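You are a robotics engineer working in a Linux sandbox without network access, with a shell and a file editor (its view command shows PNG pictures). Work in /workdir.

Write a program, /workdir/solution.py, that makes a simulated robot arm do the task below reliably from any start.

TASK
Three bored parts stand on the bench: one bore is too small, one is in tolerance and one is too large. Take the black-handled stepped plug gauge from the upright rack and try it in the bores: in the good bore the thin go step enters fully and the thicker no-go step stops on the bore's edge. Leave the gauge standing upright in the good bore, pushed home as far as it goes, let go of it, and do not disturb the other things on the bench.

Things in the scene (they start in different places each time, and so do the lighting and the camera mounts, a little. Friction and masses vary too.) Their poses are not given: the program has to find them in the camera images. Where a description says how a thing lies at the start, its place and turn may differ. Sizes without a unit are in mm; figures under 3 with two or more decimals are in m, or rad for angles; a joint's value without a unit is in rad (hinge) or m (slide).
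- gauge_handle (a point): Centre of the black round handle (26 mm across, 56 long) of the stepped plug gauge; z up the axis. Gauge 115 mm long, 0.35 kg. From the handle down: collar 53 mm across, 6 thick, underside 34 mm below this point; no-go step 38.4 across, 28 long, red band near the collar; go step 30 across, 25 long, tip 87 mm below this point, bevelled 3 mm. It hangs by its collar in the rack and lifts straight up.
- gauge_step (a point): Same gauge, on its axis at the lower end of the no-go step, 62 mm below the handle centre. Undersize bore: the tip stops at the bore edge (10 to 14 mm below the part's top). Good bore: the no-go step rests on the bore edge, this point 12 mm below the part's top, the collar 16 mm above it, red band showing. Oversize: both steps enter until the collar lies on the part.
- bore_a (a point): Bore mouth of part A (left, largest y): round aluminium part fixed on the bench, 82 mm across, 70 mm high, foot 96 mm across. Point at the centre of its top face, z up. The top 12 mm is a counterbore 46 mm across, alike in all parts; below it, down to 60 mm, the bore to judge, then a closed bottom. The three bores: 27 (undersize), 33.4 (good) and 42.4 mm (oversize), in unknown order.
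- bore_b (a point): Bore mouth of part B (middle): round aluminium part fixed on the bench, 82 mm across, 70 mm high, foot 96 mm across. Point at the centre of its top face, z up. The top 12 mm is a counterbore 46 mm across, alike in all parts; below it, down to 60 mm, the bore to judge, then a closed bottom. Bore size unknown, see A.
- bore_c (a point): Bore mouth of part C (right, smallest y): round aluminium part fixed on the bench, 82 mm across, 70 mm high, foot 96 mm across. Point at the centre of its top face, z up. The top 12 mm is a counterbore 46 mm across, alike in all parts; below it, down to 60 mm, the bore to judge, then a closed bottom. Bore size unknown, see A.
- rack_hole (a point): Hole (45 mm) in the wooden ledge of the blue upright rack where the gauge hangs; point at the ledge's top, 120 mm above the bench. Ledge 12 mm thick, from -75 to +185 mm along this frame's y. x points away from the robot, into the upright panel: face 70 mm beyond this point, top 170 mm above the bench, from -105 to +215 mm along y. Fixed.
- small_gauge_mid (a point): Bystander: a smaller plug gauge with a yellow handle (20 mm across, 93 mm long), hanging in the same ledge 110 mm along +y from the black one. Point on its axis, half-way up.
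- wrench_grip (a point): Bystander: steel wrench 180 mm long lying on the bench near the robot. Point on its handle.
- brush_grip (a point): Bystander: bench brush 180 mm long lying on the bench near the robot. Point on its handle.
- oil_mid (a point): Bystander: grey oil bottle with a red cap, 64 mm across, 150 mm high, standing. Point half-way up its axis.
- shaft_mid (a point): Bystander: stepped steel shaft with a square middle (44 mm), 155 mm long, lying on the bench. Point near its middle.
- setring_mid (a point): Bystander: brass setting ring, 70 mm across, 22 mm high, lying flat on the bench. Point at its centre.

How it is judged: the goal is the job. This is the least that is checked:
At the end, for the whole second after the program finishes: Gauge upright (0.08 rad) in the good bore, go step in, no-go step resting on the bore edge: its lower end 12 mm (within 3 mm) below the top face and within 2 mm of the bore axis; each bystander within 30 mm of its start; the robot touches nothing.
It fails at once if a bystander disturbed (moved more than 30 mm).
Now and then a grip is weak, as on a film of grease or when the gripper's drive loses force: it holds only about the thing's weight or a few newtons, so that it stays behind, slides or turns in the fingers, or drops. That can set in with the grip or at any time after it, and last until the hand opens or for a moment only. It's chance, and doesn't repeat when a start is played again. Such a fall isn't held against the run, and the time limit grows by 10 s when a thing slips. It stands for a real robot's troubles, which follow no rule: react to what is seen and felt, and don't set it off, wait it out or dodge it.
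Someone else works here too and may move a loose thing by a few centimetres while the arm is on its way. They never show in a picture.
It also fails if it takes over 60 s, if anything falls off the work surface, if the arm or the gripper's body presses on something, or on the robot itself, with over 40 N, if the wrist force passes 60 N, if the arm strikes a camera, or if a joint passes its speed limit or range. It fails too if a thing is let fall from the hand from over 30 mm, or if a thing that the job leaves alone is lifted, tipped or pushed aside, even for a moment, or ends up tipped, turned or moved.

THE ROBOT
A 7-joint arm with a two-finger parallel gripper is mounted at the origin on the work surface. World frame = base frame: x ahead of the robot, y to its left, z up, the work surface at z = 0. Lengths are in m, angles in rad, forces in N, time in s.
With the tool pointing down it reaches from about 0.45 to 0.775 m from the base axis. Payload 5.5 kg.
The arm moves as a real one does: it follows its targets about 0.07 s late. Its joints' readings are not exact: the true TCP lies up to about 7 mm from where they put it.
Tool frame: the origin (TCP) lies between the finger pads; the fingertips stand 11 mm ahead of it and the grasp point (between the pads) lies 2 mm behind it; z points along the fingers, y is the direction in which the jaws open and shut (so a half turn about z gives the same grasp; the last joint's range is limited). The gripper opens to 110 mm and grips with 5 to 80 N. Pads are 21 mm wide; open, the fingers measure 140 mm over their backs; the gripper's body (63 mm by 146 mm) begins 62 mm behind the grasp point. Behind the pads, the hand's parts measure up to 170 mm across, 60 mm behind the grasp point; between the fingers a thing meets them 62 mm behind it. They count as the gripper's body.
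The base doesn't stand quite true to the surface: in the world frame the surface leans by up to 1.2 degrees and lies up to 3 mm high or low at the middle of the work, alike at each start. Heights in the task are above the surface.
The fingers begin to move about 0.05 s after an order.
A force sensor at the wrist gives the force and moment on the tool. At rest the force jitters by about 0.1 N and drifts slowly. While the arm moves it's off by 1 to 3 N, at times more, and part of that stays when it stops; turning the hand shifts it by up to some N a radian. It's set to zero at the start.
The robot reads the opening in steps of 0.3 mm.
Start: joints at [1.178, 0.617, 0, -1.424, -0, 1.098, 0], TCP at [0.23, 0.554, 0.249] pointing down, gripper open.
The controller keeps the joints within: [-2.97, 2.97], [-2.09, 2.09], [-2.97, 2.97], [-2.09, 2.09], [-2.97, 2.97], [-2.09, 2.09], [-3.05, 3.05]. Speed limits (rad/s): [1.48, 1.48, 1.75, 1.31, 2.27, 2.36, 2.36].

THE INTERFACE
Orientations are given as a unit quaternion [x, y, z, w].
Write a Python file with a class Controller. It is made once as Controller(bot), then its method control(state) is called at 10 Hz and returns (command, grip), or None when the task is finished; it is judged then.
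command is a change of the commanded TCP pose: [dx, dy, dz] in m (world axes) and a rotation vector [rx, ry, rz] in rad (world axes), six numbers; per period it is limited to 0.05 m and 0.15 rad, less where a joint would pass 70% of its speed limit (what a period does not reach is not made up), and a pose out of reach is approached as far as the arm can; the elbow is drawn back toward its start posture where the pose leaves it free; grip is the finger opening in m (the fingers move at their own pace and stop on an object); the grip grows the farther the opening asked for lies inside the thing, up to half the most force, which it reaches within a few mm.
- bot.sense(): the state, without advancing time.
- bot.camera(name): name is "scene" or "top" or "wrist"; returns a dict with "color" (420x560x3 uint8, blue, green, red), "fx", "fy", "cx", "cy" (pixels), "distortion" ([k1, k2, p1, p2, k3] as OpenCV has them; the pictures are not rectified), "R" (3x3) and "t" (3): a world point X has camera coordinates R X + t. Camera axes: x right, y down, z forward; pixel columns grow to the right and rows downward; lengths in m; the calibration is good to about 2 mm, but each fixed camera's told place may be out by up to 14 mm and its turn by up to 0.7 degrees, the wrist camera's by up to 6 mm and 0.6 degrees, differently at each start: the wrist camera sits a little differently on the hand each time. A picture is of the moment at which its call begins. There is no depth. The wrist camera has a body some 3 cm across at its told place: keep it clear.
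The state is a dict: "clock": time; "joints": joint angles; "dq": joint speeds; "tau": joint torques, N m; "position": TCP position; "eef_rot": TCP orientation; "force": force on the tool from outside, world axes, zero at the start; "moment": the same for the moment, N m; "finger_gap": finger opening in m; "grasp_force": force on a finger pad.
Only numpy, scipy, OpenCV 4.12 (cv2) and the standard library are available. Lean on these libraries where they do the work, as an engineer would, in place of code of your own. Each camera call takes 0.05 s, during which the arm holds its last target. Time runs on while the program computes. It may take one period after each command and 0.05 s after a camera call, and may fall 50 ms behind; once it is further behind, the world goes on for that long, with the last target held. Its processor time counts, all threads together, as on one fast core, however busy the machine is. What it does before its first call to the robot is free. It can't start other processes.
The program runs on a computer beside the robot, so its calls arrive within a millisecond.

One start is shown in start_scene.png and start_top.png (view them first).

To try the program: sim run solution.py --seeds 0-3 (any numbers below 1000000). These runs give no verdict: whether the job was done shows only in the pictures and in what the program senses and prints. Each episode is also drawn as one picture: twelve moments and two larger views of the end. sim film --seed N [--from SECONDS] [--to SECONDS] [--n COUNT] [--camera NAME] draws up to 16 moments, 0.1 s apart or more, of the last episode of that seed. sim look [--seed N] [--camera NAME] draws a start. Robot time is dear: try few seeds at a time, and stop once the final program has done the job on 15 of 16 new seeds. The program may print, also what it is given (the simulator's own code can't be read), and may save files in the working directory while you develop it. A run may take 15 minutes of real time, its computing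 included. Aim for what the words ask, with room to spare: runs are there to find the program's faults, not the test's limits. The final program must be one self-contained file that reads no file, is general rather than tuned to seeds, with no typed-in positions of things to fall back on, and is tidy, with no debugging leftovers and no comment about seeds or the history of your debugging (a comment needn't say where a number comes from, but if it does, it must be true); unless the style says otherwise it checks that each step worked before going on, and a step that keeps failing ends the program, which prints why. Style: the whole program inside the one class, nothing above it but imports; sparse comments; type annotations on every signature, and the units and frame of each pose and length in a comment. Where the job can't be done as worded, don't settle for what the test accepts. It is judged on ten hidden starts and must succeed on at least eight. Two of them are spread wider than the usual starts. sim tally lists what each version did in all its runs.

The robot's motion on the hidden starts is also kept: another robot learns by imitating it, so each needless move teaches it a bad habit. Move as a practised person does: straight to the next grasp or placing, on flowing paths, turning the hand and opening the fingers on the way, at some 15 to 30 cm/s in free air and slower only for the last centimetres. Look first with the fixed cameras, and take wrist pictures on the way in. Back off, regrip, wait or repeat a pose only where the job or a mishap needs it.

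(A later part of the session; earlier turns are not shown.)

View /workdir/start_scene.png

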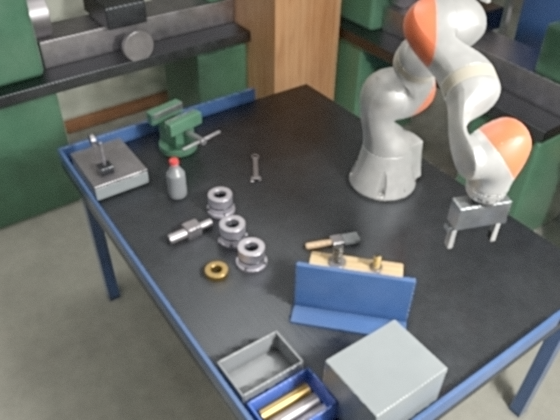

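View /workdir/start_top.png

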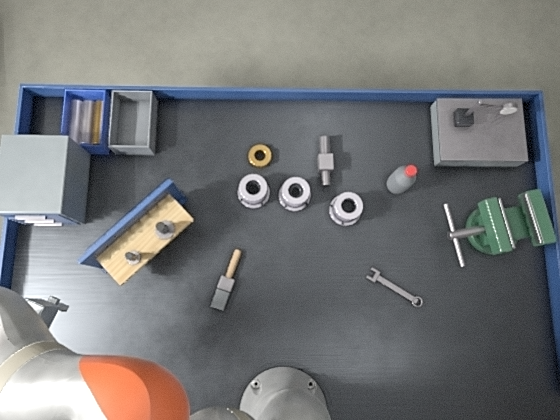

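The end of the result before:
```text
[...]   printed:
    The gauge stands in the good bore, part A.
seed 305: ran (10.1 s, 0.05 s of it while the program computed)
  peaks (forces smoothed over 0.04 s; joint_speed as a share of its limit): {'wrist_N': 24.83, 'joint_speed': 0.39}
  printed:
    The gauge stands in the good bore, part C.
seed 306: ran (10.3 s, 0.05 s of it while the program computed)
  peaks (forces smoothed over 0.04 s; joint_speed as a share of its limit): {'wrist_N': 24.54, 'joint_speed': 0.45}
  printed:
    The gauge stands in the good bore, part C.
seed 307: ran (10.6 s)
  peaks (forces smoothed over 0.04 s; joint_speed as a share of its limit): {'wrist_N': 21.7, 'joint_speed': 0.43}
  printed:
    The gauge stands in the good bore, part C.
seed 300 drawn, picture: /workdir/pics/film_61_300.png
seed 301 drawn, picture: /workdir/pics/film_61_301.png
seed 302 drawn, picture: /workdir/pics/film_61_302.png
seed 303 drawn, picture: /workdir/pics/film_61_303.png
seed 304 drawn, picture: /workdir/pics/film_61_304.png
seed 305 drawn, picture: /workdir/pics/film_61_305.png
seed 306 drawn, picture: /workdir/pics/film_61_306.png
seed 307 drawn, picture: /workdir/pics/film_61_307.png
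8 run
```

```bash
cd /workdir && sim run solution.py --seeds 308-315 2>&1 | tail -60; ls pics | grep -E "_3[01][0-9]\.png"
```

```bash
cd /workdir && cat solution.py
```

```text
seed 308: ran (9.51 s, 0.06 s of it while the program computed)
  peaks (forces smoothed over 0.04 s; joint_speed as a share of its limit): {'wrist_N': 23.49, 'joint_speed': 0.51}
  printed:
    The gauge stands in the good bore, part C.
seed 309: ran (9.7 s, 0.05 s of it while the program computed)
  peaks (forces smoothed over 0.04 s; joint_speed as a share of its limit): {'wrist_N': 19.97, 'joint_speed': 0.39}
  printed:
    The gauge stands in the good bore, part C.
seed 310: ran (8.75 s, 0.05 s of it while the program computed)
  peaks (forces smoothed over 0.04 s; joint_speed as a share of its limit): {'wrist_N': 23.49, 'joint_speed': 0.55}
  printed:
    The gauge stands in the good bore, part A.
seed 311: ran (8.9 s, 0.05 s of it while the program computed)
  peaks (forces smoothed over 0.04 s; joint_speed as a share of its limit): {'wrist_N': 23.43, 'joint_speed': 0.48}
  printed:
    The gauge stands in the good bore, part A.
seed 312: ran (10.0 s, 0.05 s of it while the program computed)
  peaks (forces smoothed over 0.04 s; joint_speed as a share of its limit): {'wrist_N': 23.32, 'joint_speed': 0.33}
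  printed:
    The gauge stands in the good bore, part C.
seed 313: ran (8.7 s)
  peaks (forces smoothed over 0.04 s; joint_speed as a share of its limit): {'wrist_N': 22.6, 'joint_speed': 0.43}
  printed:
    The gauge stands in the good bore, part B.
seed 314: ran (9.0 s, 0.05 s of it while the program computed)
  peaks (forces smoothed over 0.04 s; joint_speed as a share of its limit): {'wrist_N': 24.17, 'joint_speed': 0.31}
  printed:
    The gauge stands in the good bore, part B.
seed 315: ran (9.55 s)
  peaks (forces smoothed over 0.04 s; joint_speed as a share of its limit): {'wrist_N': 23.11, 'joint_speed': 0.44}
  printed:
    The gauge stands in the good bore, part C.
seed 308 drawn, picture: /workdir/pics/film_69_308.png
seed 309 drawn, picture: /workdir/pics/film_69_309.png
seed 310 drawn, picture: /workdir/pics/film_69_310.png
seed 311 drawn, picture: /workdir/pics/film_69_311.png
seed 312 drawn, picture: /workdir/pics/film_69_312.png
seed 313 drawn, picture: /workdir/pics/film_69_313.png
seed 314 drawn, picture: /workdir/pics/film_69_314.png
seed 315 drawn, picture: /workdir/pics/film_69_315.png
8 run
film_61_300.png
film_61_301.png
film_61_302.png
film_61_303.png
film_61_304.png
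film_61_305.png
film_61_306.png
film_61_307.png
film_69_308.png
film_69_309.png
film_69_310.png
film_69_311.png
film_69_312.png
film_69_313.png
film_69_314.png
film_69_315.png
```

```text
from collections.abc import Callable, Generator
from itertools import permutations
from types import SimpleNamespace
from typing import Any

import cv2
import numpy as np
from scipy.optimize import differential_evolution, least_squares
from scipy.spatial.transform import Rotation


class Controller:
    """Tries a stepped plug gauge in the likeliest bore first and leaves it in the good one.

    Lengths are in m, angles in rad and forces in N, in the world frame unless a comment says
    otherwise. The gauge's pose is `collar` (centre of the collar's top face) and `axis` (unit
    vector toward the handle).
    """

    Command = tuple[np.ndarray, float]
    Moves = Generator[Command, None, Any]
    Pose = tuple[np.ndarray, Rotation]  # TCP position (m) and orientation, world frame
    Fit = tuple[float, np.ndarray, np.ndarray]  # outline score, collar (m) and axis, world frame

    DT, LAG = 0.1, 0.066  # s
    SPEED, CLIMB, ACCEL = 0.27, 0.2, 0.7  # m/s across, m/s up or down, m/s^2
    UP = np.array([0.0, 0.0, 1.0])
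    # Finger openings, m. LIGHT lets the handle slide before the wrist is overloaded.
    OPEN, SHUT, LIGHT, EMPTY = 0.062, 0.010, 0.0255, 0.024
    PART_TOP, LEDGE_TOP, PANEL_TOP, BOTTLE_TOP = 0.070, 0.120, 0.170, 0.150  # m above the bench
    GRASP, TIP, COLLAR = 0.027, 0.059, 0.006  # m along the gauge from the collar's top face
    DEPTHS = np.array([0.0135, 0.037, 0.053])  # m, tip below the part's top: under, good, over
    BORE_RADII = (0.0135, 0.0167, 0.0212)  # m: under, good, over
    FOUND = 0.28  # least outline score of a sighting of the gauge
    # Radial patterns, (outer radius in m, relative level).
    PART_RINGS = ((0.023, -1), (0.041, 1), (0.046, 0))
    COLLAR_RINGS = ((0.0265, -1), (0.032, 1))
    # Circular edges, (radius in m, sign of the contrast going outward).
    PART_RIMS = ((0.023, 1), (0.041, -1))
    COLLAR_RIMS = ((0.0261, 1),)
    # Spheres around the open hand, its camera and the wrist: x, y, z, radius in m, tool frame.
    HAND = np.array(
        [(0, y, z, 0.013) for y in (-0.039, 0.039) for z in (0.0, -0.025, -0.05)]
        + [(x, y, -0.08, 0.02) for x in (-0.018, 0.018) for y in (-0.068, -0.023, 0.023, 0.068)]
        + [(0, y, -0.12, 0.04) for y in (-0.045, 0.045)]
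        + [(-0.074, -0.017, -0.127, 0.03), (0, 0, -0.18, 0.06), (0, 0, -0.273, 0.095)])
    # Points on the gauge's outline: height above the collar (m), radius (m), angle from the
    # side facing the camera (rad), and whether the edge there runs along the axis.
    OUTLINE = np.array(
        [(s, r, a, 0) for s, r, span, n in (
            (0.056, 0.0125, 3.0, 14), (0.0, 0.013, 1.2, 7), (0.0, 0.0262, 2.4, 32),
            (-0.006, 0.0265, 1.5, 12), (-0.034, 0.0192, 1.4, 10), (-0.056, 0.015, 1.4, 10))
         for a in np.linspace(-span, span, n)]
        + [(s, r, a, 1) for low, high, r, n in (
            (0.005, 0.052, 0.013, 8), (-0.032, -0.009, 0.0192, 5), (-0.054, -0.037, 0.015, 4))
           for s in np.linspace(low, high, n) for a in (-1.5, 1.5)]).T

    def __init__(self, bot: Any) -> None:
        cv2.setNumThreads(1)
        self.bot = bot
        self.maps: dict[str, tuple] = {}
        self.mount = np.zeros(3)  # m, tool frame: the wrist camera's true place less its told one
        self.forces: list[np.ndarray] = []
        self.grip = self.OPEN
        self.velocity, self.spin = np.zeros(3), np.zeros(3)  # m/s and rad/s, as last commanded
        self.lean = 0.0  # rad about tool y, between the fingers and the gauge they hold
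        self.script = self.job()

    def control(self, state: dict[str, Any]) -> Command | None:
        self.state = state
        self.tcp, self.hand = np.array(state["position"]), Rotation.from_quat(state["eef_rot"])
        self.forces.append(np.array(state["force"]))
        try:
            return next(self.script, None)
        except RuntimeError as why:
            print(f"Stopped: {why}.")
            return None

    # The job

    def job(self) -> Moves:
        self.target, self.target_rot = self.tcp, self.hand  # the commanded TCP pose
        self.survey()
        self.calibrate(self.look("wrist"))
        yield from self.reach_rack()
        for _ in range(5):
            part = (yield from self.try_bores()) if (yield from self.grasp()) else None
            yield from self.let_go()
            if part is not None and (yield from self.withdraw(part)):
                print(f"The gauge stands in the good bore, part {part.name}.")
                return
            print("The gauge is not known to be home: taking it again.")
            self.lost_at = self.target
            yield from self.search()
            yield from self.reach_again()
        raise RuntimeError("the gauge keeps slipping from the fingers")

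    def reach_rack(self) -> Moves:
        surveyed, rot = self.rack.at, self.facing(self.rack.at)

        def goal() -> Controller.Pose:
            offset = self.tcp - self.rack.at
            if len(self.forces) % 3 == 0 and np.hypot(*offset[:2]) < 0.2 and offset[2] > 0.045:
                self.see_racked_collar(self.look("wrist"))
            return self.rack.at + (self.GRASP if self.rack.seen > 1 else 0.11) * self.UP, rot

        for _ in range(9):
            yield from self.travel(goal, self.target[2])
            if self.rack.seen > 1:
                break
            yield self.step(np.zeros(3))
        else:
            raise RuntimeError("the wrist camera does not see the gauge in the rack")
        # Most of the top camera's error is common to everything it saw.
        for thing in (*self.parts, self.bottle):
            thing.at[:2] += (self.rack.at - surveyed)[:2]
        self.collar, self.axis, self.seat = self.rack.at, self.UP, self.rack

    def grasp(self) -> Moves:
        """Closes on the handle and returns whether the grip is firm."""
        self.grip = self.SHUT
        for _ in range(6):
            yield self.step(np.zeros(3))
            if self.state["grasp_force"] > 20:
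                break
        if self.state["grasp_force"] <= 20 or not self.holding():
            return False
        # The gauge's pose in the tool frame; the jaws have centred it along y.
        self.held = self.hand.inv().apply(self.collar - self.tcp) * [1, 0, 1]
        self.held_axis = self.unit(self.hand.inv().apply(self.axis) * [1, 0, 1])
        self.slide = 0.0  # m, toward the gauge's tip since the grasp
        self.learn_handle(self.look("wrist"))
        return True

    def try_bores(self) -> Moves:
        """Returns the part in which the gauge is seated, or None if it must be taken again."""
        inside = [p for p in self.parts if p is self.seat and self.axis[2] > 0.999]
        for _ in range(8):
            if inside:
                part, tilt = inside.pop(), np.zeros(3)
            else:
                part = self.likeliest()
                tilt = self.tilt_past_ledge(part)
                if not (yield from self.carry(part, tilt)):
                    return None
                if self.likeliest() is not part:
                    continue
            yield from self.lower(part.at[2] - self.DEPTHS[1], 0.008, tilt)
            if not (self.holding() and self.see_slide(self.look("wrist"))):
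                return None
            excess = part.at[2] - self.tip()[2] - self.DEPTHS[1]
            if abs(excess) < 0.0055:
                return part
            print(f"Part {part.name}: the {'go step stops' if excess < 0 else 'no-go step enters'}.")
            # A gauge picked up from the bench is less well centred, so its stopping says less.
            part.votes += [0, -3 if self.lean else -6, -9] if excess < 0 else [-18, -15, 0]
            if self.slide < -0.009:
                return None  # the fingertips are about to reach the collar
        raise RuntimeError("the gauge seats in none of the bores")

    def likeliest(self) -> SimpleNamespace:
        odds = np.array([p.votes + (np.mean(p.looks, axis=0) if p.looks else 0) for p in self.parts])
        _, good, _ = max(permutations(range(3)), key=lambda order: odds[order, range(3)].sum())
        return self.parts[good]

    def carry(self, part: SimpleNamespace, tilt: np.ndarray) -> Moves:
        """Brings the tip just over a part's bore, unless another turns out likelier on the way.

        Returns False if the gauge must be taken again.
        """
        self.grip = self.SHUT
        start, start_rot, start_slide, start_level = self.target, self.target_rot, self.slide, self.tip()[2]
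        rot = Rotation.from_rotvec(tilt) * self.plan_placing(part)
        stood = self.axis[2] > 0.95 and not self.lean
        sweep = 0.04 if stood else 0.13  # m of room that the gauge needs to either side
        length = self.GRASP + self.TIP
        free = self.tallest(start, start, sweep) + length - 0.005  # TCP z from which it may move across
        cruise = self.tallest(start, part.at, sweep) + length + 0.018
        slope = 4.0 if self.tallest(part.at, part.at, 0.06) > part.at[2] + 0.02 else 1.2
        hover = part.at + 0.07 * self.UP  # where the tip goes until the wrist camera has seen the part
        ticks, lifting, weak = -1, True, False

        def goal() -> Controller.Pose | None:
            nonlocal ticks, lifting, weak
            ticks += 1
            if ticks and not self.holding():
                return None
            watchful = self.slide > 0.002 or np.hypot(*(part.at - self.tcp)[:2]) < 0.06
            if ticks and ticks % (2 if watchful else 3) == 0:
                view = self.look("wrist")
                if not self.see_slide(view) and stood:
                    return None
                self.see_part(self.without_gauge(view), part)
            if lifting and stood and ticks > 2:
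                if weak := self.slide - start_slide > 0.004 or self.state["grasp_force"] < 12:
                    return None
            lifting = lifting and self.target[2] < free + self.slide
            if lifting:
                return np.array([*start[:2], cruise + self.slide]), start_rot
            if self.likeliest() is not part:
                return None
            return (part.at + 0.004 * self.UP if part.seen else hover) - rot.apply(self.held_tip()), rot

        for _ in range(4):
            if (yield from self.travel(goal, lambda: cruise + self.slide, slope, slack=0.006)):
                if part.seen:
                    return True
                hover = hover + rot.apply([0.03, 0, 0]) * [1, 1, 0]
                continue
            if not lifting and self.holding() and self.likeliest() is not part:
                return True
            yield from self.halt()
            seen = self.see_slide(self.look("wrist"))
            if not self.holding():
                return False
            if lifting and stood and (weak or not seen):
                yield from self.lower(start_level, 0.0, np.zeros(3))
                return False
        raise RuntimeError(f"the wrist camera cannot follow both the gauge and part {part.name}")

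    def lower(self, level: float, beyond: float, tilt: np.ndarray) -> Moves:
        """Lowers the tip until it stops on something or is beyond (m) past level (world z, m).

        The rotation vector tilt is taken out on the last centimetre.
        """
        rest = np.median(self.forces[-8:], axis=0)
        pressed, unrighted = 0, 3
        for _ in range(70):
            left = self.tip()[2] + (self.target - self.tcp)[2] - level
            if left < 0.033 or self.lean or tilt.any():
                self.grip = self.LIGHT
            push = self.forces[-1] - rest
            pressed = pressed + 1 if push[2] > 6 else 0
            sideways = np.hypot(*push[:2])
            guided = sideways > 3 + 0.25 * max(push[2], 0)
            if left < 0.001 - beyond or pressed >= (6 if guided else 2) or not self.holding():
                return
            speed = min(np.interp(left, [0.004, 0.01, 0.03, 0.045], [0.018, 0.04, 0.04, 0.06]),
                        (left + beyond) / self.DT)
            if pressed or (left < 0.026 and self.state["grasp_force"] > 30):
                speed = -0.01 if push[2] > 35 else 0.0
            # Give way to a sideways push, so that the bevel leads the tip into the bore.
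            give = self.unit(push[:2]) * min(0.0007 * sideways, 0.008) * guided
            spin = np.zeros(3)
            if left < 0.009 and unrighted and tilt.any():
                spin, speed, unrighted = -tilt / (3 * self.DT), min(speed, 0.012), unrighted - 1
            yield self.step(np.array([*give, -speed]) + np.cross(spin, self.tcp - self.tip()), spin)

    def let_go(self) -> Moves:
        self.grip = self.OPEN
        for _ in range(10):
            yield self.step(np.zeros(3))
            if self.state["finger_gap"] > 0.032:
                return
        raise RuntimeError("the fingers do not open")

    def withdraw(self, part: SimpleNamespace) -> Moves:
        """Rises clear of the handle and returns whether the gauge is seen seated in the part."""
        above, rot = self.target + 0.065 * self.UP, self.target_rot
        yield from self.travel(lambda: (above, rot))
        height = self.TIP - self.DEPTHS[1]
        return self.fit_upright(self.look("wrist"), part, height - 0.005, height + 0.005)[0] > 0.25

    # Taking the gauge again after a slip

    def search(self) -> Moves:
        """Finds the gauge with the wrist camera, from where the hand is if it can."""
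        here = np.array([*self.lost_at[:2], 0.27])
        bearing = np.arctan2(here[1], here[0])
        # Where the hand is, then above that, then round about: radius (m) and turn about the base.
        lookouts = [None, here] + [
            np.array([radius * np.cos(bearing + turn), radius * np.sin(bearing + turn), here[2]])
            for radius, turn in ((0.43, 0.0), (0.43, -0.5), (0.65, -0.4), (0.65, 0.3), (0.43, 0.5))]
        for spot in lookouts:
            if spot is not None:
                yield from self.fly(spot, self.facing(spot))
            self.last_view = view = self.look("wrist")
            for part in self.parts:
                self.see_part(view, part)
            fits = [(*self.fit_standing(view, seat), seat) for seat in (self.rack, *self.parts)]
            if spot is not None:
                fits += [(*self.fit_fallen(view, ray), None) for ray in self.red_rays(view)]
                fits += [(*fit, None) for fit in self.fit_on_tip(view)]
            score, self.collar, self.axis, self.seat = max(fits, key=lambda fit: fit[0])
            if score > self.FOUND:
                return
        raise RuntimeError("the gauge was dropped and is nowhere in sight")

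    def reach_again(self) -> Moves:
        """Brings the open fingers round the handle, however the gauge stands or lies."""
        for _ in range(4):
            rot = self.plan_grasp()
            handle = self.collar + self.GRASP * self.axis
            turn = (rot * self.target_rot.inv()).magnitude()
            if np.hypot(*(handle - self.target)[:2]) > 0.012 or turn > 0.3:
< truncated lines 296-667 >
...s(view.spin, at - view.tcp)
        noise = (0.015**2 * np.outer(ray, ray) + 0.002**2 * (ray @ ray) * np.eye(3)
                 + 0.004**2 * np.outer(motion, motion))
        surprise = at - track.at - track.delay * motion
        if abs(surprise[2]) > 0.02 or (track.seen > 1 and np.hypot(*surprise[:2]) > 0.012):
            return
        if track.seen == 1 and np.hypot(*surprise[:2]) > 0.012:
            track.info, track.seen = self.track(track.name, at).info, 0  # no agreement yet: start afresh
        H = np.column_stack([np.eye(3), motion])
        gain = H.T @ np.linalg.inv(noise)
        track.info = 0.7 * track.info + gain @ H
        change = np.linalg.solve(track.info, gain @ surprise)
        track.at, track.delay = track.at + change[:3], track.delay + change[3]
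        track.seen += 1

    def see_racked_collar(self, view: SimpleNamespace) -> None:
        reach = 0.01 if self.rack.seen > 1 else 0.045
        guess, score = self.match(view, self.yellowness, self.rack.at, reach, self.COLLAR_RINGS)
        at = self.fit_rims(view, self.warmth(view.image), guess, self.COLLAR_RIMS) if score > 0.4 else None
        if at is not None:
            self.update(self.rack, view, at)

    def see_part(self, view: SimpleNamespace, part: SimpleNamespace) -> None:
        if not self.in_sight(view, part.at):
            return
        reach = 0.01 if part.seen > 1 else 0.035
        guess, score = self.match(view, self.whiteness, part.at, reach, self.PART_RINGS)
        at = self.fit_rims(view, self.whiteness(view.image), guess, self.PART_RIMS) if score > 0.38 else None
        if at is not None:
            self.update(part, view, at)
            if score > 0.75:
                self.size_up(view, part, at)

    def size_up(self, view: SimpleNamespace, part: SimpleNamespace, at: np.ndarray) -> None:
        """Notes at which bore's radius the dark bore gives way to the lit shoulder."""
        radii = np.add.outer(self.BORE_RADII, [-0.0015, -0.0008, 0.0008, 0.0015]).ravel()
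        levels = self.shoulder_profile(view, at, 0.7, radii).reshape(3, 4)
        if levels.min() > 0:
            rise = np.maximum(levels @ [-0.5, -0.5, 0.5, 0.5], 0) + 2
            part.looks.append(1.6 * np.log(rise / rise.max()))

    def without_gauge(self, view: SimpleNamespace) -> SimpleNamespace:
        """The view with the held gauge blacked out."""
        tilt = Rotation.align_vectors(self.held_axis, self.UP)[0]
        rims = self.spokes(np.linspace(0, 2 * np.pi, 16), np.array([0.016, 0.028, 0.028]))
        rims[..., 2] = np.array([-self.TIP, -self.COLLAR, 0.05]) - self.slide
        pixels = self.project(view, view.tcp + (self.held + tilt.apply(rims.reshape(-1, 3))) @ view.hand.T)
        image = cv2.fillConvexPoly(view.image.copy(), cv2.convexHull(pixels.astype(np.int32)), 0)
        return SimpleNamespace(**{**vars(view), "image": image})

    @staticmethod
    def spokes(angles: np.ndarray, radii: np.ndarray) -> np.ndarray:
        return np.column_stack([np.cos(angles), np.sin(angles), 0 * angles])[:, None] * radii[:, None]

    @staticmethod
    def ring_score(image: np.ndarray, res: float, rings: tuple) -> np.ndarray:
        n = int(rings[-1][0] / res) + 1
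        radius = np.hypot(*np.mgrid[-n:n + 1, -n:n + 1]) * res
        pattern = np.select([radius < r for r, _ in rings], [level for _, level in rings], rings[-1][1])
        return cv2.matchTemplate(image, pattern.astype(np.float32), cv2.TM_CCOEFF_NORMED)

    def match(self, view: SimpleNamespace, feature: Callable[[np.ndarray], np.ndarray],
              guess: np.ndarray, reach: float, rings: tuple) -> tuple[np.ndarray, float]:
        """The best place for a level ring pattern within reach (m) of guess, and its score."""
        res = 0.001
        patch = self.plan_view(view, guess, int((rings[-1][0] + reach) / res), res)
        score = self.ring_score(feature(patch), res, rings)
        _, best, _, pixel = cv2.minMaxLoc(score)
        return guess + [*((np.array(pixel) - len(score) // 2) * res), 0], best

    def fit_rims(self, view: SimpleNamespace, image: np.ndarray, centre: np.ndarray,
                 rims: tuple) -> np.ndarray | None:
        """The common centre of level circular edges, refined from a guess."""
        angles = np.linspace(0, 2 * np.pi, 72, endpoint=False)
        for reach in (0.005, 0.003):
            points, radii = [], []
            for radius, sign in rims:
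                spokes = self.spokes(angles, radius + np.arange(-reach, reach, 0.00025))
                profile = self.sample(view, image, centre + spokes)
                slope = sign * cv2.Sobel(cv2.GaussianBlur(profile, (7, 1), 1.5), -1, 1, 0, ksize=1)[:, 4:-4]
                strength = slope.max(1)
                clear = (strength > max(1, 0.35 * np.percentile(strength, 80))) & (profile.min(1) > 0)
                points += list(spokes[clear, 4 + slope.argmax(1)[clear], :2])
                radii += [radius] * clear.sum()
            if len(points) < 22 * len(rims):
                return None
            points, radii = np.array(points), np.array(radii)
            fit = least_squares(lambda p: np.linalg.norm(points - p[:2], axis=1) - radii * (1 + p[2]),
                                np.zeros(3), loss="cauchy", f_scale=0.0005, x_scale=[1, 1, 30],
                                gtol=1e-10, max_nfev=20)
            # The circles' apparent size gives their range.
            centre = view.eye + (centre + [*fit.x[:2], 0] - view.eye) / (1 + fit.x[2])
        return centre if (np.abs(fit.fun) < 0.001).sum() > max(0.6 * len(points), 22 * len(rims)) else None

    # The gauge in the wrist pictures

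    def learn_handle(self, view: SimpleNamespace) -> None:
        """Remembers how the ribbed handle and the collar look in the fingers."""
        eye = view.hand.T @ (view.eye - view.tcp) - self.held
        near = self.unit(eye - (eye @ self.held_axis) * self.held_axis)
        angles = np.linspace(-0.9, 0.9, 9)[:, None]
        outward = np.cos(angles) * near + np.sin(angles) * np.cross(self.held_axis, near)
        collar = np.arange(0.013, 0.0275, 0.0003)[:, None, None] * outward
        handle = np.arange(0, 0.056, 0.0006)[:, None, None] * self.held_axis + 0.013 * outward
        self.skin = self.held + np.vstack([collar, handle]).reshape(-1, 3)  # m, tool frame
        self.skin_look = self.skin_texture(view, np.zeros(1))[0]

    def skin_texture(self, view: SimpleNamespace, slides: np.ndarray) -> np.ndarray:
        grey = self.log_grey(view.image)
        detail = cv2.GaussianBlur(grey, (0, 0), 1) - cv2.GaussianBlur(grey, (0, 0), 2.5)
        detail /= np.sqrt(cv2.GaussianBlur(detail * detail, (0, 0), 4) + 1e-4)
        points = self.skin - slides[:, None, None] * self.held_axis
        return self.unit(self.sample(view, detail, view.tcp + points @ view.hand.T))

    def see_slide(self, view: SimpleNamespace) -> bool:
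        """Measures how far the gauge has slid and returns whether it is seen in the fingers."""
        slides = np.arange(-0.016, 0.04, 0.0005)
        textures = self.skin_texture(view, slides)
        scores = textures @ self.unit(self.skin_look)
        best = scores.argmax()
        if scores[best] < 0.3 or view.gap < self.EMPTY:
            return False
        self.slide = slides[best]
        self.skin_look = 0.75 * self.skin_look + 0.25 * textures[best]
        return True

    def outline_score(self, view: SimpleNamespace, edges: np.ndarray, collars: np.ndarray,
                      axes: np.ndarray) -> np.ndarray:
        """For each gauge pose, how well the picture's edges run along its outline."""
        height, radius, angle, straight = self.OUTLINE
        eye = view.eye - collars
        eye_height = (eye * axes).sum(1, keepdims=True)
        near = eye - eye_height * axes
        eye_out = np.linalg.norm(near, axis=1, keepdims=True)
        frames = np.stack([near / eye_out, np.cross(axes, near / eye_out), axes], axis=1)
        x, y = radius * np.cos(angle), radius * np.sin(angle)
        points = collars[:, None] + np.column_stack([x, y, height]) @ frames
        tangents = np.where(straight[:, None], self.UP, np.column_stack([-y, x, 0 * x]) / radius[:, None])
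        share = (-self.COLLAR / 2 - height) / (eye_height - height)
        hidden = (share > 0) & (np.hypot(x + share * (eye_out - x), y * (1 - share)) < 0.0245)
        run = self.unit(self.project(view, points + 0.001 * tangents @ frames) - self.project(view, points))
        found = self.sample(view, edges, points)
        agree = found[..., 0] * (run[..., 1] ** 2 - run[..., 0] ** 2) - found[..., 1] * 2 * run.prod(-1)
        return (agree * ~hidden).mean(1)

    def edge_map(self, view: SimpleNamespace) -> np.ndarray:
        """Each pixel's edge direction as a double-angle vector, short where the edge is faint."""
        grey = cv2.GaussianBlur(self.log_grey(view.image), (0, 0), 1.2)
        gx, gy = cv2.Sobel(grey, -1, 1, 0), cv2.Sobel(grey, -1, 0, 1)
        return np.dstack([gx * gx - gy * gy, 2 * gx * gy]) / (gx * gx + gy * gy + 0.06)[..., None]

    def fit_gauge(self, views: list[SimpleNamespace], poses: Callable[[np.ndarray], tuple],
                  bounds: list[tuple[float, float]], effort: int) -> Fit:
        """The best of the gauge poses within the parameters' bounds, scored in the first view."""
        maps = [self.edge_map(view) for view in views]
        best = differential_evolution(
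            lambda p: -sum(self.outline_score(v, m, *poses(p.T)) for v, m in zip(views, maps)),
            bounds, popsize=effort, maxiter=45, tol=0, polish=False, vectorized=True,
            updating="deferred", rng=0)
        collars, axes = poses(best.x[None])
        return self.outline_score(views[0], maps[0], collars, axes)[0], collars[0], axes[0]

    def fit_upright(self, view: SimpleNamespace, seat: SimpleNamespace, low: float, high: float) -> Fit:
        """Fits the gauge upright in the rack or a part, its collar low to high (m) above seat.at."""
        empty = (seat is not self.rack
                 and self.match(view, self.whiteness, seat.at, 0.01, self.PART_RINGS)[1] > 0.65)
        if empty or not self.in_sight(view, seat.at):
            return 0.0, seat.at, self.UP
        bounds = [(-0.004, 0.004)] * 2 + [(low, high)]
        return self.fit_gauge([view], lambda p: self.upright(seat.at + p), bounds, 20)

    def fit_standing(self, view: SimpleNamespace, seat: SimpleNamespace) -> Fit:
        """Fits the gauge in the rack or a part, upright unless it is in plain view and leans."""
        def leaning(p: np.ndarray) -> tuple[np.ndarray, np.ndarray]:
            axes = self.unit(np.column_stack([p[:, 3:], np.ones(len(p))]))
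            return seat.at + p[:, :3] + 0.05 * axes * [1, 1, 0], axes

        if seat is self.rack:
            return self.fit_upright(view, seat, -0.002, 0.002)
        fit = self.fit_upright(view, seat, 0.004, 0.05)
        u, v = self.project(view, seat.at) / view.image.shape[1::-1]
        if not (0 < fit[0] < 0.36 and 0.2 < u < 0.8 and 0.15 < v < 0.55):
            return fit
        bounds = [(-0.009, 0.009)] * 2 + [(0.025, 0.06)] + [(-0.4, 0.4)] * 2
        tilted = self.fit_gauge([view], leaning, bounds, 30)
        return tilted if tilted[0] > fit[0] + 0.07 else fit

    def fit_on_tip(self, view: SimpleNamespace) -> list[Fit]:
        """Fits the gauge to collar-sized circles, as if it stood on the bench or the ledge."""
        half, res, fits = 250, 0.001, []
        for floor in (self.bench(view.tcp), self.rack.at[2] - self.COLLAR):
            centre = np.array([*view.tcp[:2], floor + self.TIP])
            grey = cv2.cvtColor(self.plan_view(view, centre, half, res), cv2.COLOR_BGR2GRAY)
            circles = cv2.HoughCircles(cv2.GaussianBlur(grey, (0, 0), 1), cv2.HOUGH_GRADIENT, 1, 30,
                                       param1=40, param2=14, minRadius=25, maxRadius=28)
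            for x, y, _ in [] if circles is None else circles[0]:
                at = centre + [(x - half) * res, (y - half) * res, 0]
                gaps, tops = self.obstacle_gaps(at)
                support = tops[gaps == 0].max(initial=self.bench(at))
                free = all(self.apart(view, at, part.at) > 0.045 for part in self.parts)
                if free and abs(support - floor) < 0.02 and self.in_sight(view, at):
                    fits.append(self.fit_gauge([view], lambda p: self.upright(at + p), [(-0.005, 0.005)] * 3, 12))
        return [fit for fit in fits if fit[0] > 0.36]

    @staticmethod
    def apart(view: SimpleNamespace, a: np.ndarray, b: np.ndarray) -> float:
        """How far (m) the line of sight through a passes from b, at b's height."""
        return np.linalg.norm(view.eye + (a - view.eye) * (b - view.eye)[2] / (a - view.eye)[2] - b)

    def upright(self, collars: np.ndarray) -> tuple[np.ndarray, np.ndarray]:
        return collars, np.tile(self.UP, (len(collars), 1))

    def red_rays(self, view: SimpleNamespace) -> list[np.ndarray]:
        """Rays, scaled to one metre of descent, to red patches that are not the bottle's cap."""
        rays = [np.linalg.solve(view.KR, [*pixel, 1]) for pixel in self.red_blobs(view.image)
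                if pixel[1] < 0.86 * view.image.shape[0]]
        rays = [ray / -ray[2] for ray in rays]
        return [ray for ray in rays if self.apart(view, view.eye + ray, self.bottle.at) > 0.03][:2]

    def fit_fallen(self, view: SimpleNamespace, ray: np.ndarray) -> Fit:
        """Fits the gauge to a red band: lying on the bench, or else in any pose above it."""
        def poses(p: np.ndarray) -> tuple[np.ndarray, np.ndarray]:
            z, yaw, pitch = p[:, 2:3], p[:, 3], p[:, 4]
            axes = np.column_stack([np.cos(pitch) * np.cos(yaw), np.cos(pitch) * np.sin(yaw), np.sin(pitch)])
            band = view.eye + ray * (view.eye[2] - z) + 0.015 * self.unit(ray)
            return band + p[:, :3] * [1, 1, 0] + 0.011 * axes, axes

        bench = self.bench(view.eye + ray * view.eye[2])
        around, turn = [(-0.014, 0.014)] * 2, (-np.pi, np.pi)
        lying = self.fit_gauge([view], poses, around + [(bench + 0.03, bench + 0.044), turn, (0.2, 0.25)], 30)
        if lying[0] > 0.32:
            return lying
        propped = self.fit_gauge([view], poses, around + [(bench + 0.03, 0.17), turn, (-0.3, 1.57)], 70)
        return propped if propped[0] > 0.36 else lying

    def fit_again(self, view: SimpleNamespace) -> Fit:
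        """Refines the gauge's pose from a closer picture and the one before it."""
        def poses(p: np.ndarray) -> tuple[np.ndarray, np.ndarray]:
            return self.collar + p[:, :3], self.unit(self.axis + p[:, 3:] @ tilts)

        tilts = Rotation.align_vectors(self.axis, self.UP)[0].as_matrix().T[:2]
        bounds = [(-0.014, 0.014)] * 3 + [(-0.2, 0.2)] * 2
        score, collar, axis = self.fit_gauge([view, self.last_view], poses, bounds, 30)
        return score, collar, self.UP if axis[2] > 0.995 else axis
```

View /workdir/pics/film_69_308.png

```bash
cd /workdir && python3 -c "
import cv2;print(cv2.imread('pics/film_69_308.png').shape)"; sim tally 2>&1 | tail -30
```

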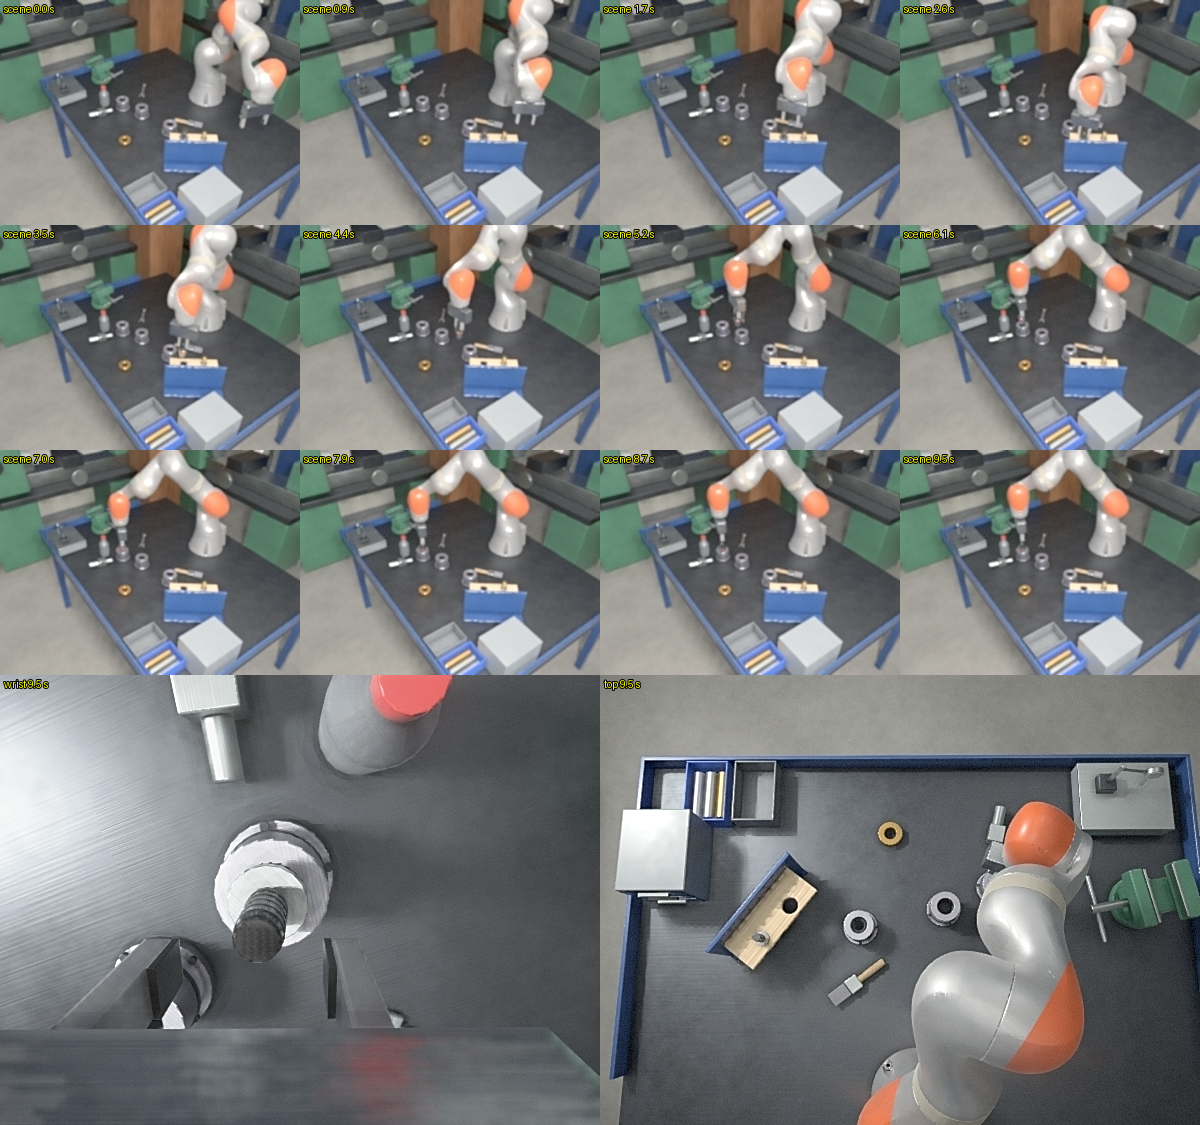

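```text
(1125, 1200, 3)
versions 1-12: 36 runs
version 13, dev.py: 1 runs, on seeds 23; peak wrist force 24 N, highest fall 0 mm, largest shift of a thing to be left alone 0 mm
version 14, dev.py: 1 runs, on seeds 24; peak wrist force 26 N, highest fall 0 mm, largest shift of a thing to be left alone 0 mm
version 15, dev.py: 1 runs, on seeds 25; peak wrist force 55 N, highest fall 9 mm, largest shift of a thing to be left alone 0 mm
version 16, dev.py: 2 runs, on seeds 25,152; peak wrist force 25 N, highest fall 0 mm, largest shift of a thing to be left alone 0 mm
version 17, dev.py: 1 runs, on seeds 17; peak wrist force 6 N, highest fall 0 mm, largest shift of a thing to be left alone 0 mm
version 18, dev.py: 1 runs, on seeds 24; peak wrist force 24 N, highest fall 0 mm, largest shift of a thing to be left alone 0 mm
version 19, dev.py: 5 runs, on seeds 17,26-29; peak wrist force 24 N, highest fall 89 mm, largest shift of a thing to be left alone 0 mm
version 20, dev.py: 2 runs, on seeds 17,26; peak wrist force 24 N, highest fall 78 mm, largest shift of a thing to be left alone 0 mm
version 21, dev.py: 1 runs, on seeds 30; peak wrist force 22 N, highest fall 0 mm, largest shift of a thing to be left alone 0 mm
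version 22, dev.py: 1 runs, on seeds 31; peak wrist force 24 N, highest fall 0 mm, largest shift of a thing to be left alone 0 mm
version 23, dev.py: 1 runs, on seeds 17; peak wrist force 23 N, highest fall 0 mm, largest shift of a thing to be left alone 0 mm
version 24, solution.py as it stands: 16 runs, on seeds 300-315; peak wrist force 25 N, highest fall 0 mm, largest shift of a thing to be left alone 0 mm
```

```bash
cd /workdir && cat > /tmp/m.py <<'E'
import cv2,glob,numpy as np
fs=sorted(glob.glob('pics/film_6[19]_3[01][0-9].png'))
T=[];S=[]
for f in fs:
    im=cv2.imread(f)
    t=im[675+60:675+360,120:440].copy()
    cv2.putText(t,f[-7:-4],(5,20),0,0.7,(0,255,255),2);T.append(t)
g=lambda T:np.vstack([np.hstack(T[i:i+4]) for i in range(0,16,4)])
cv2.imwrite('/tmp/ends.png',g(T))
E
python3 /tmp/m.py; sim film --seed 312 --from 9.9 --to 10.0 --n 1 --camera scene
```

View /tmp/ends.png

```text
picture: /workdir/pics/part_3_312.png
```

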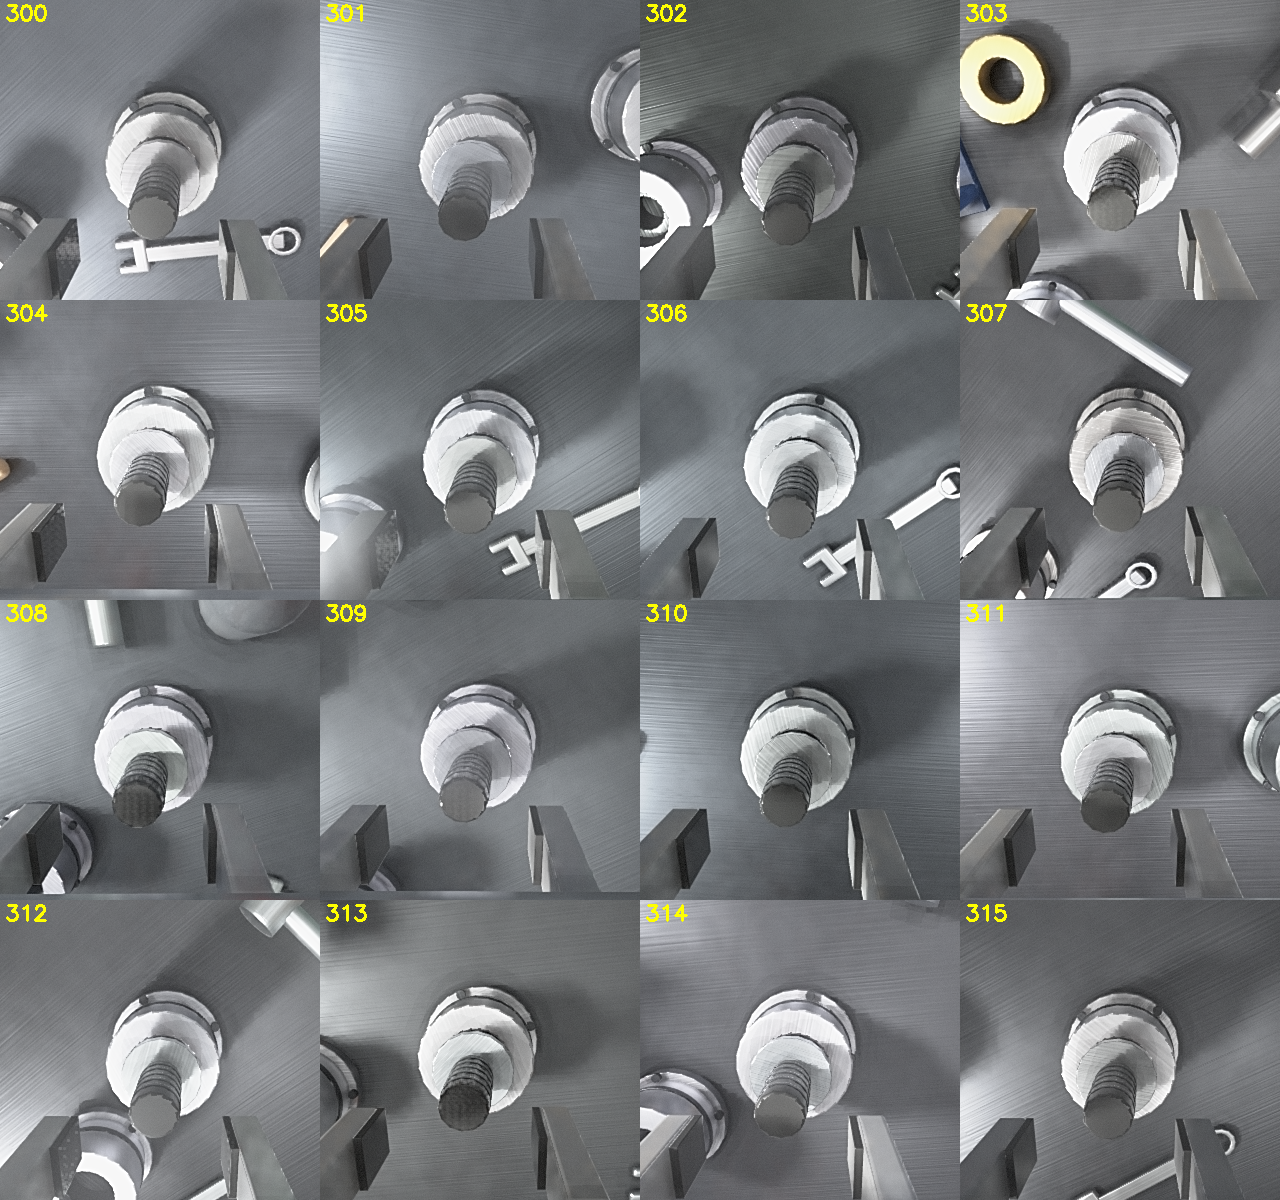

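```bash
cd /workdir && cat > /tmp/m.py <<'E'
import cv2,glob,numpy as np
fs=sorted(glob.glob('pics/film_6[19]_3[01][0-9].png'))
T=[]
for f in fs:
    im=cv2.imread(f)
    t=cv2.resize(im[675+110:675+330,600+160:600+500],None,fx=1.4,fy=1.4,interpolation=cv2.INTER_CUBIC)
    cv2.putText(t,f[-7:-4],(5,20),0,0.7,(0,255,255),2);T.append(t)
cv2.imwrite('/tmp/tops.png',np.vstack([np.hstack(T[i:i+4]) for i in range(0,16,4)]))
E
python3 /tmp/m.py
```

View /tmp/tops.png

View /workdir/pics/part_3_312.png

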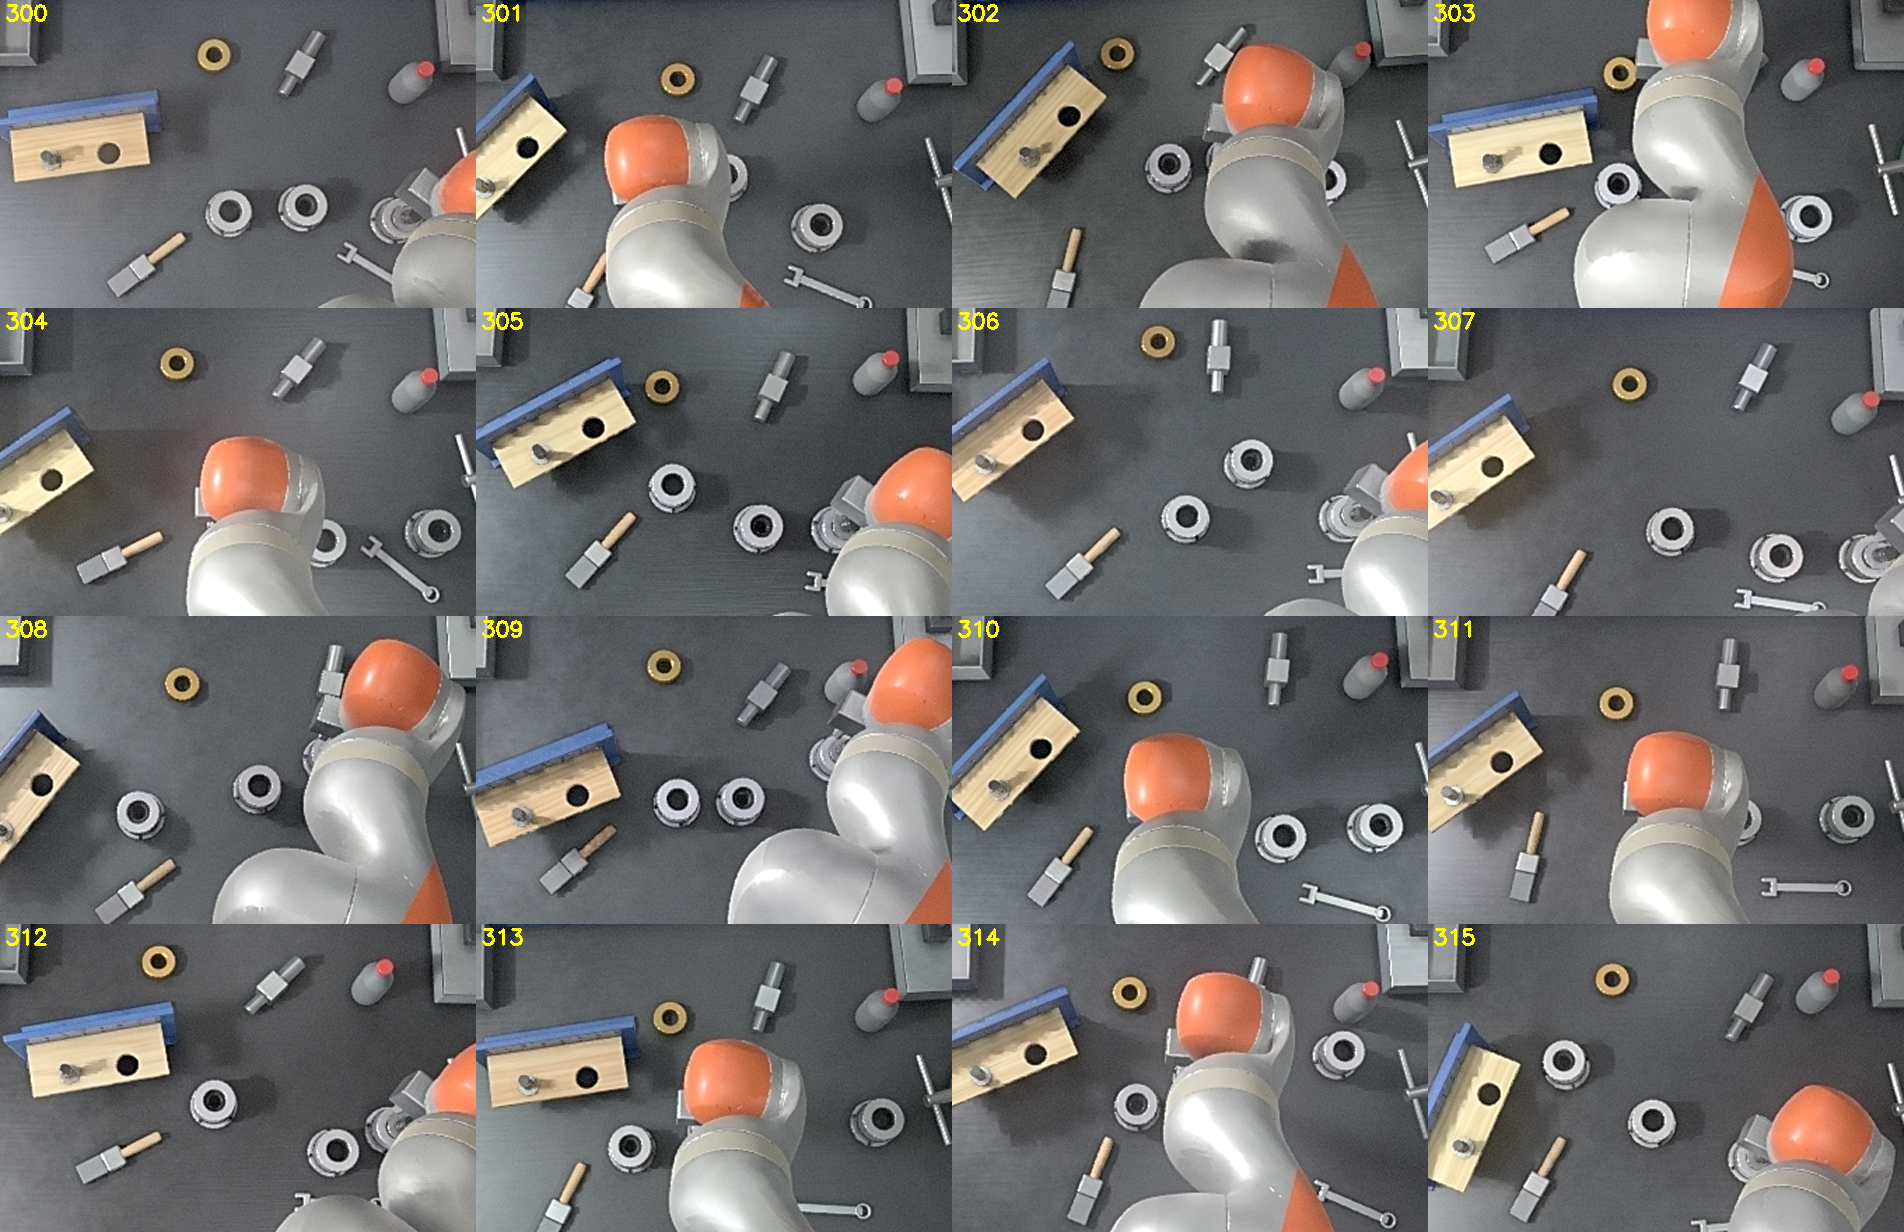

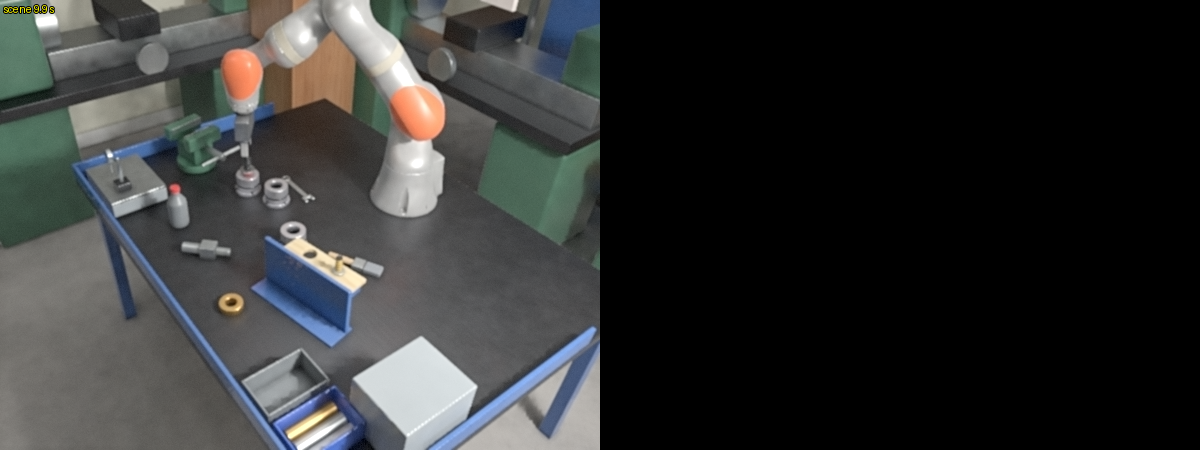

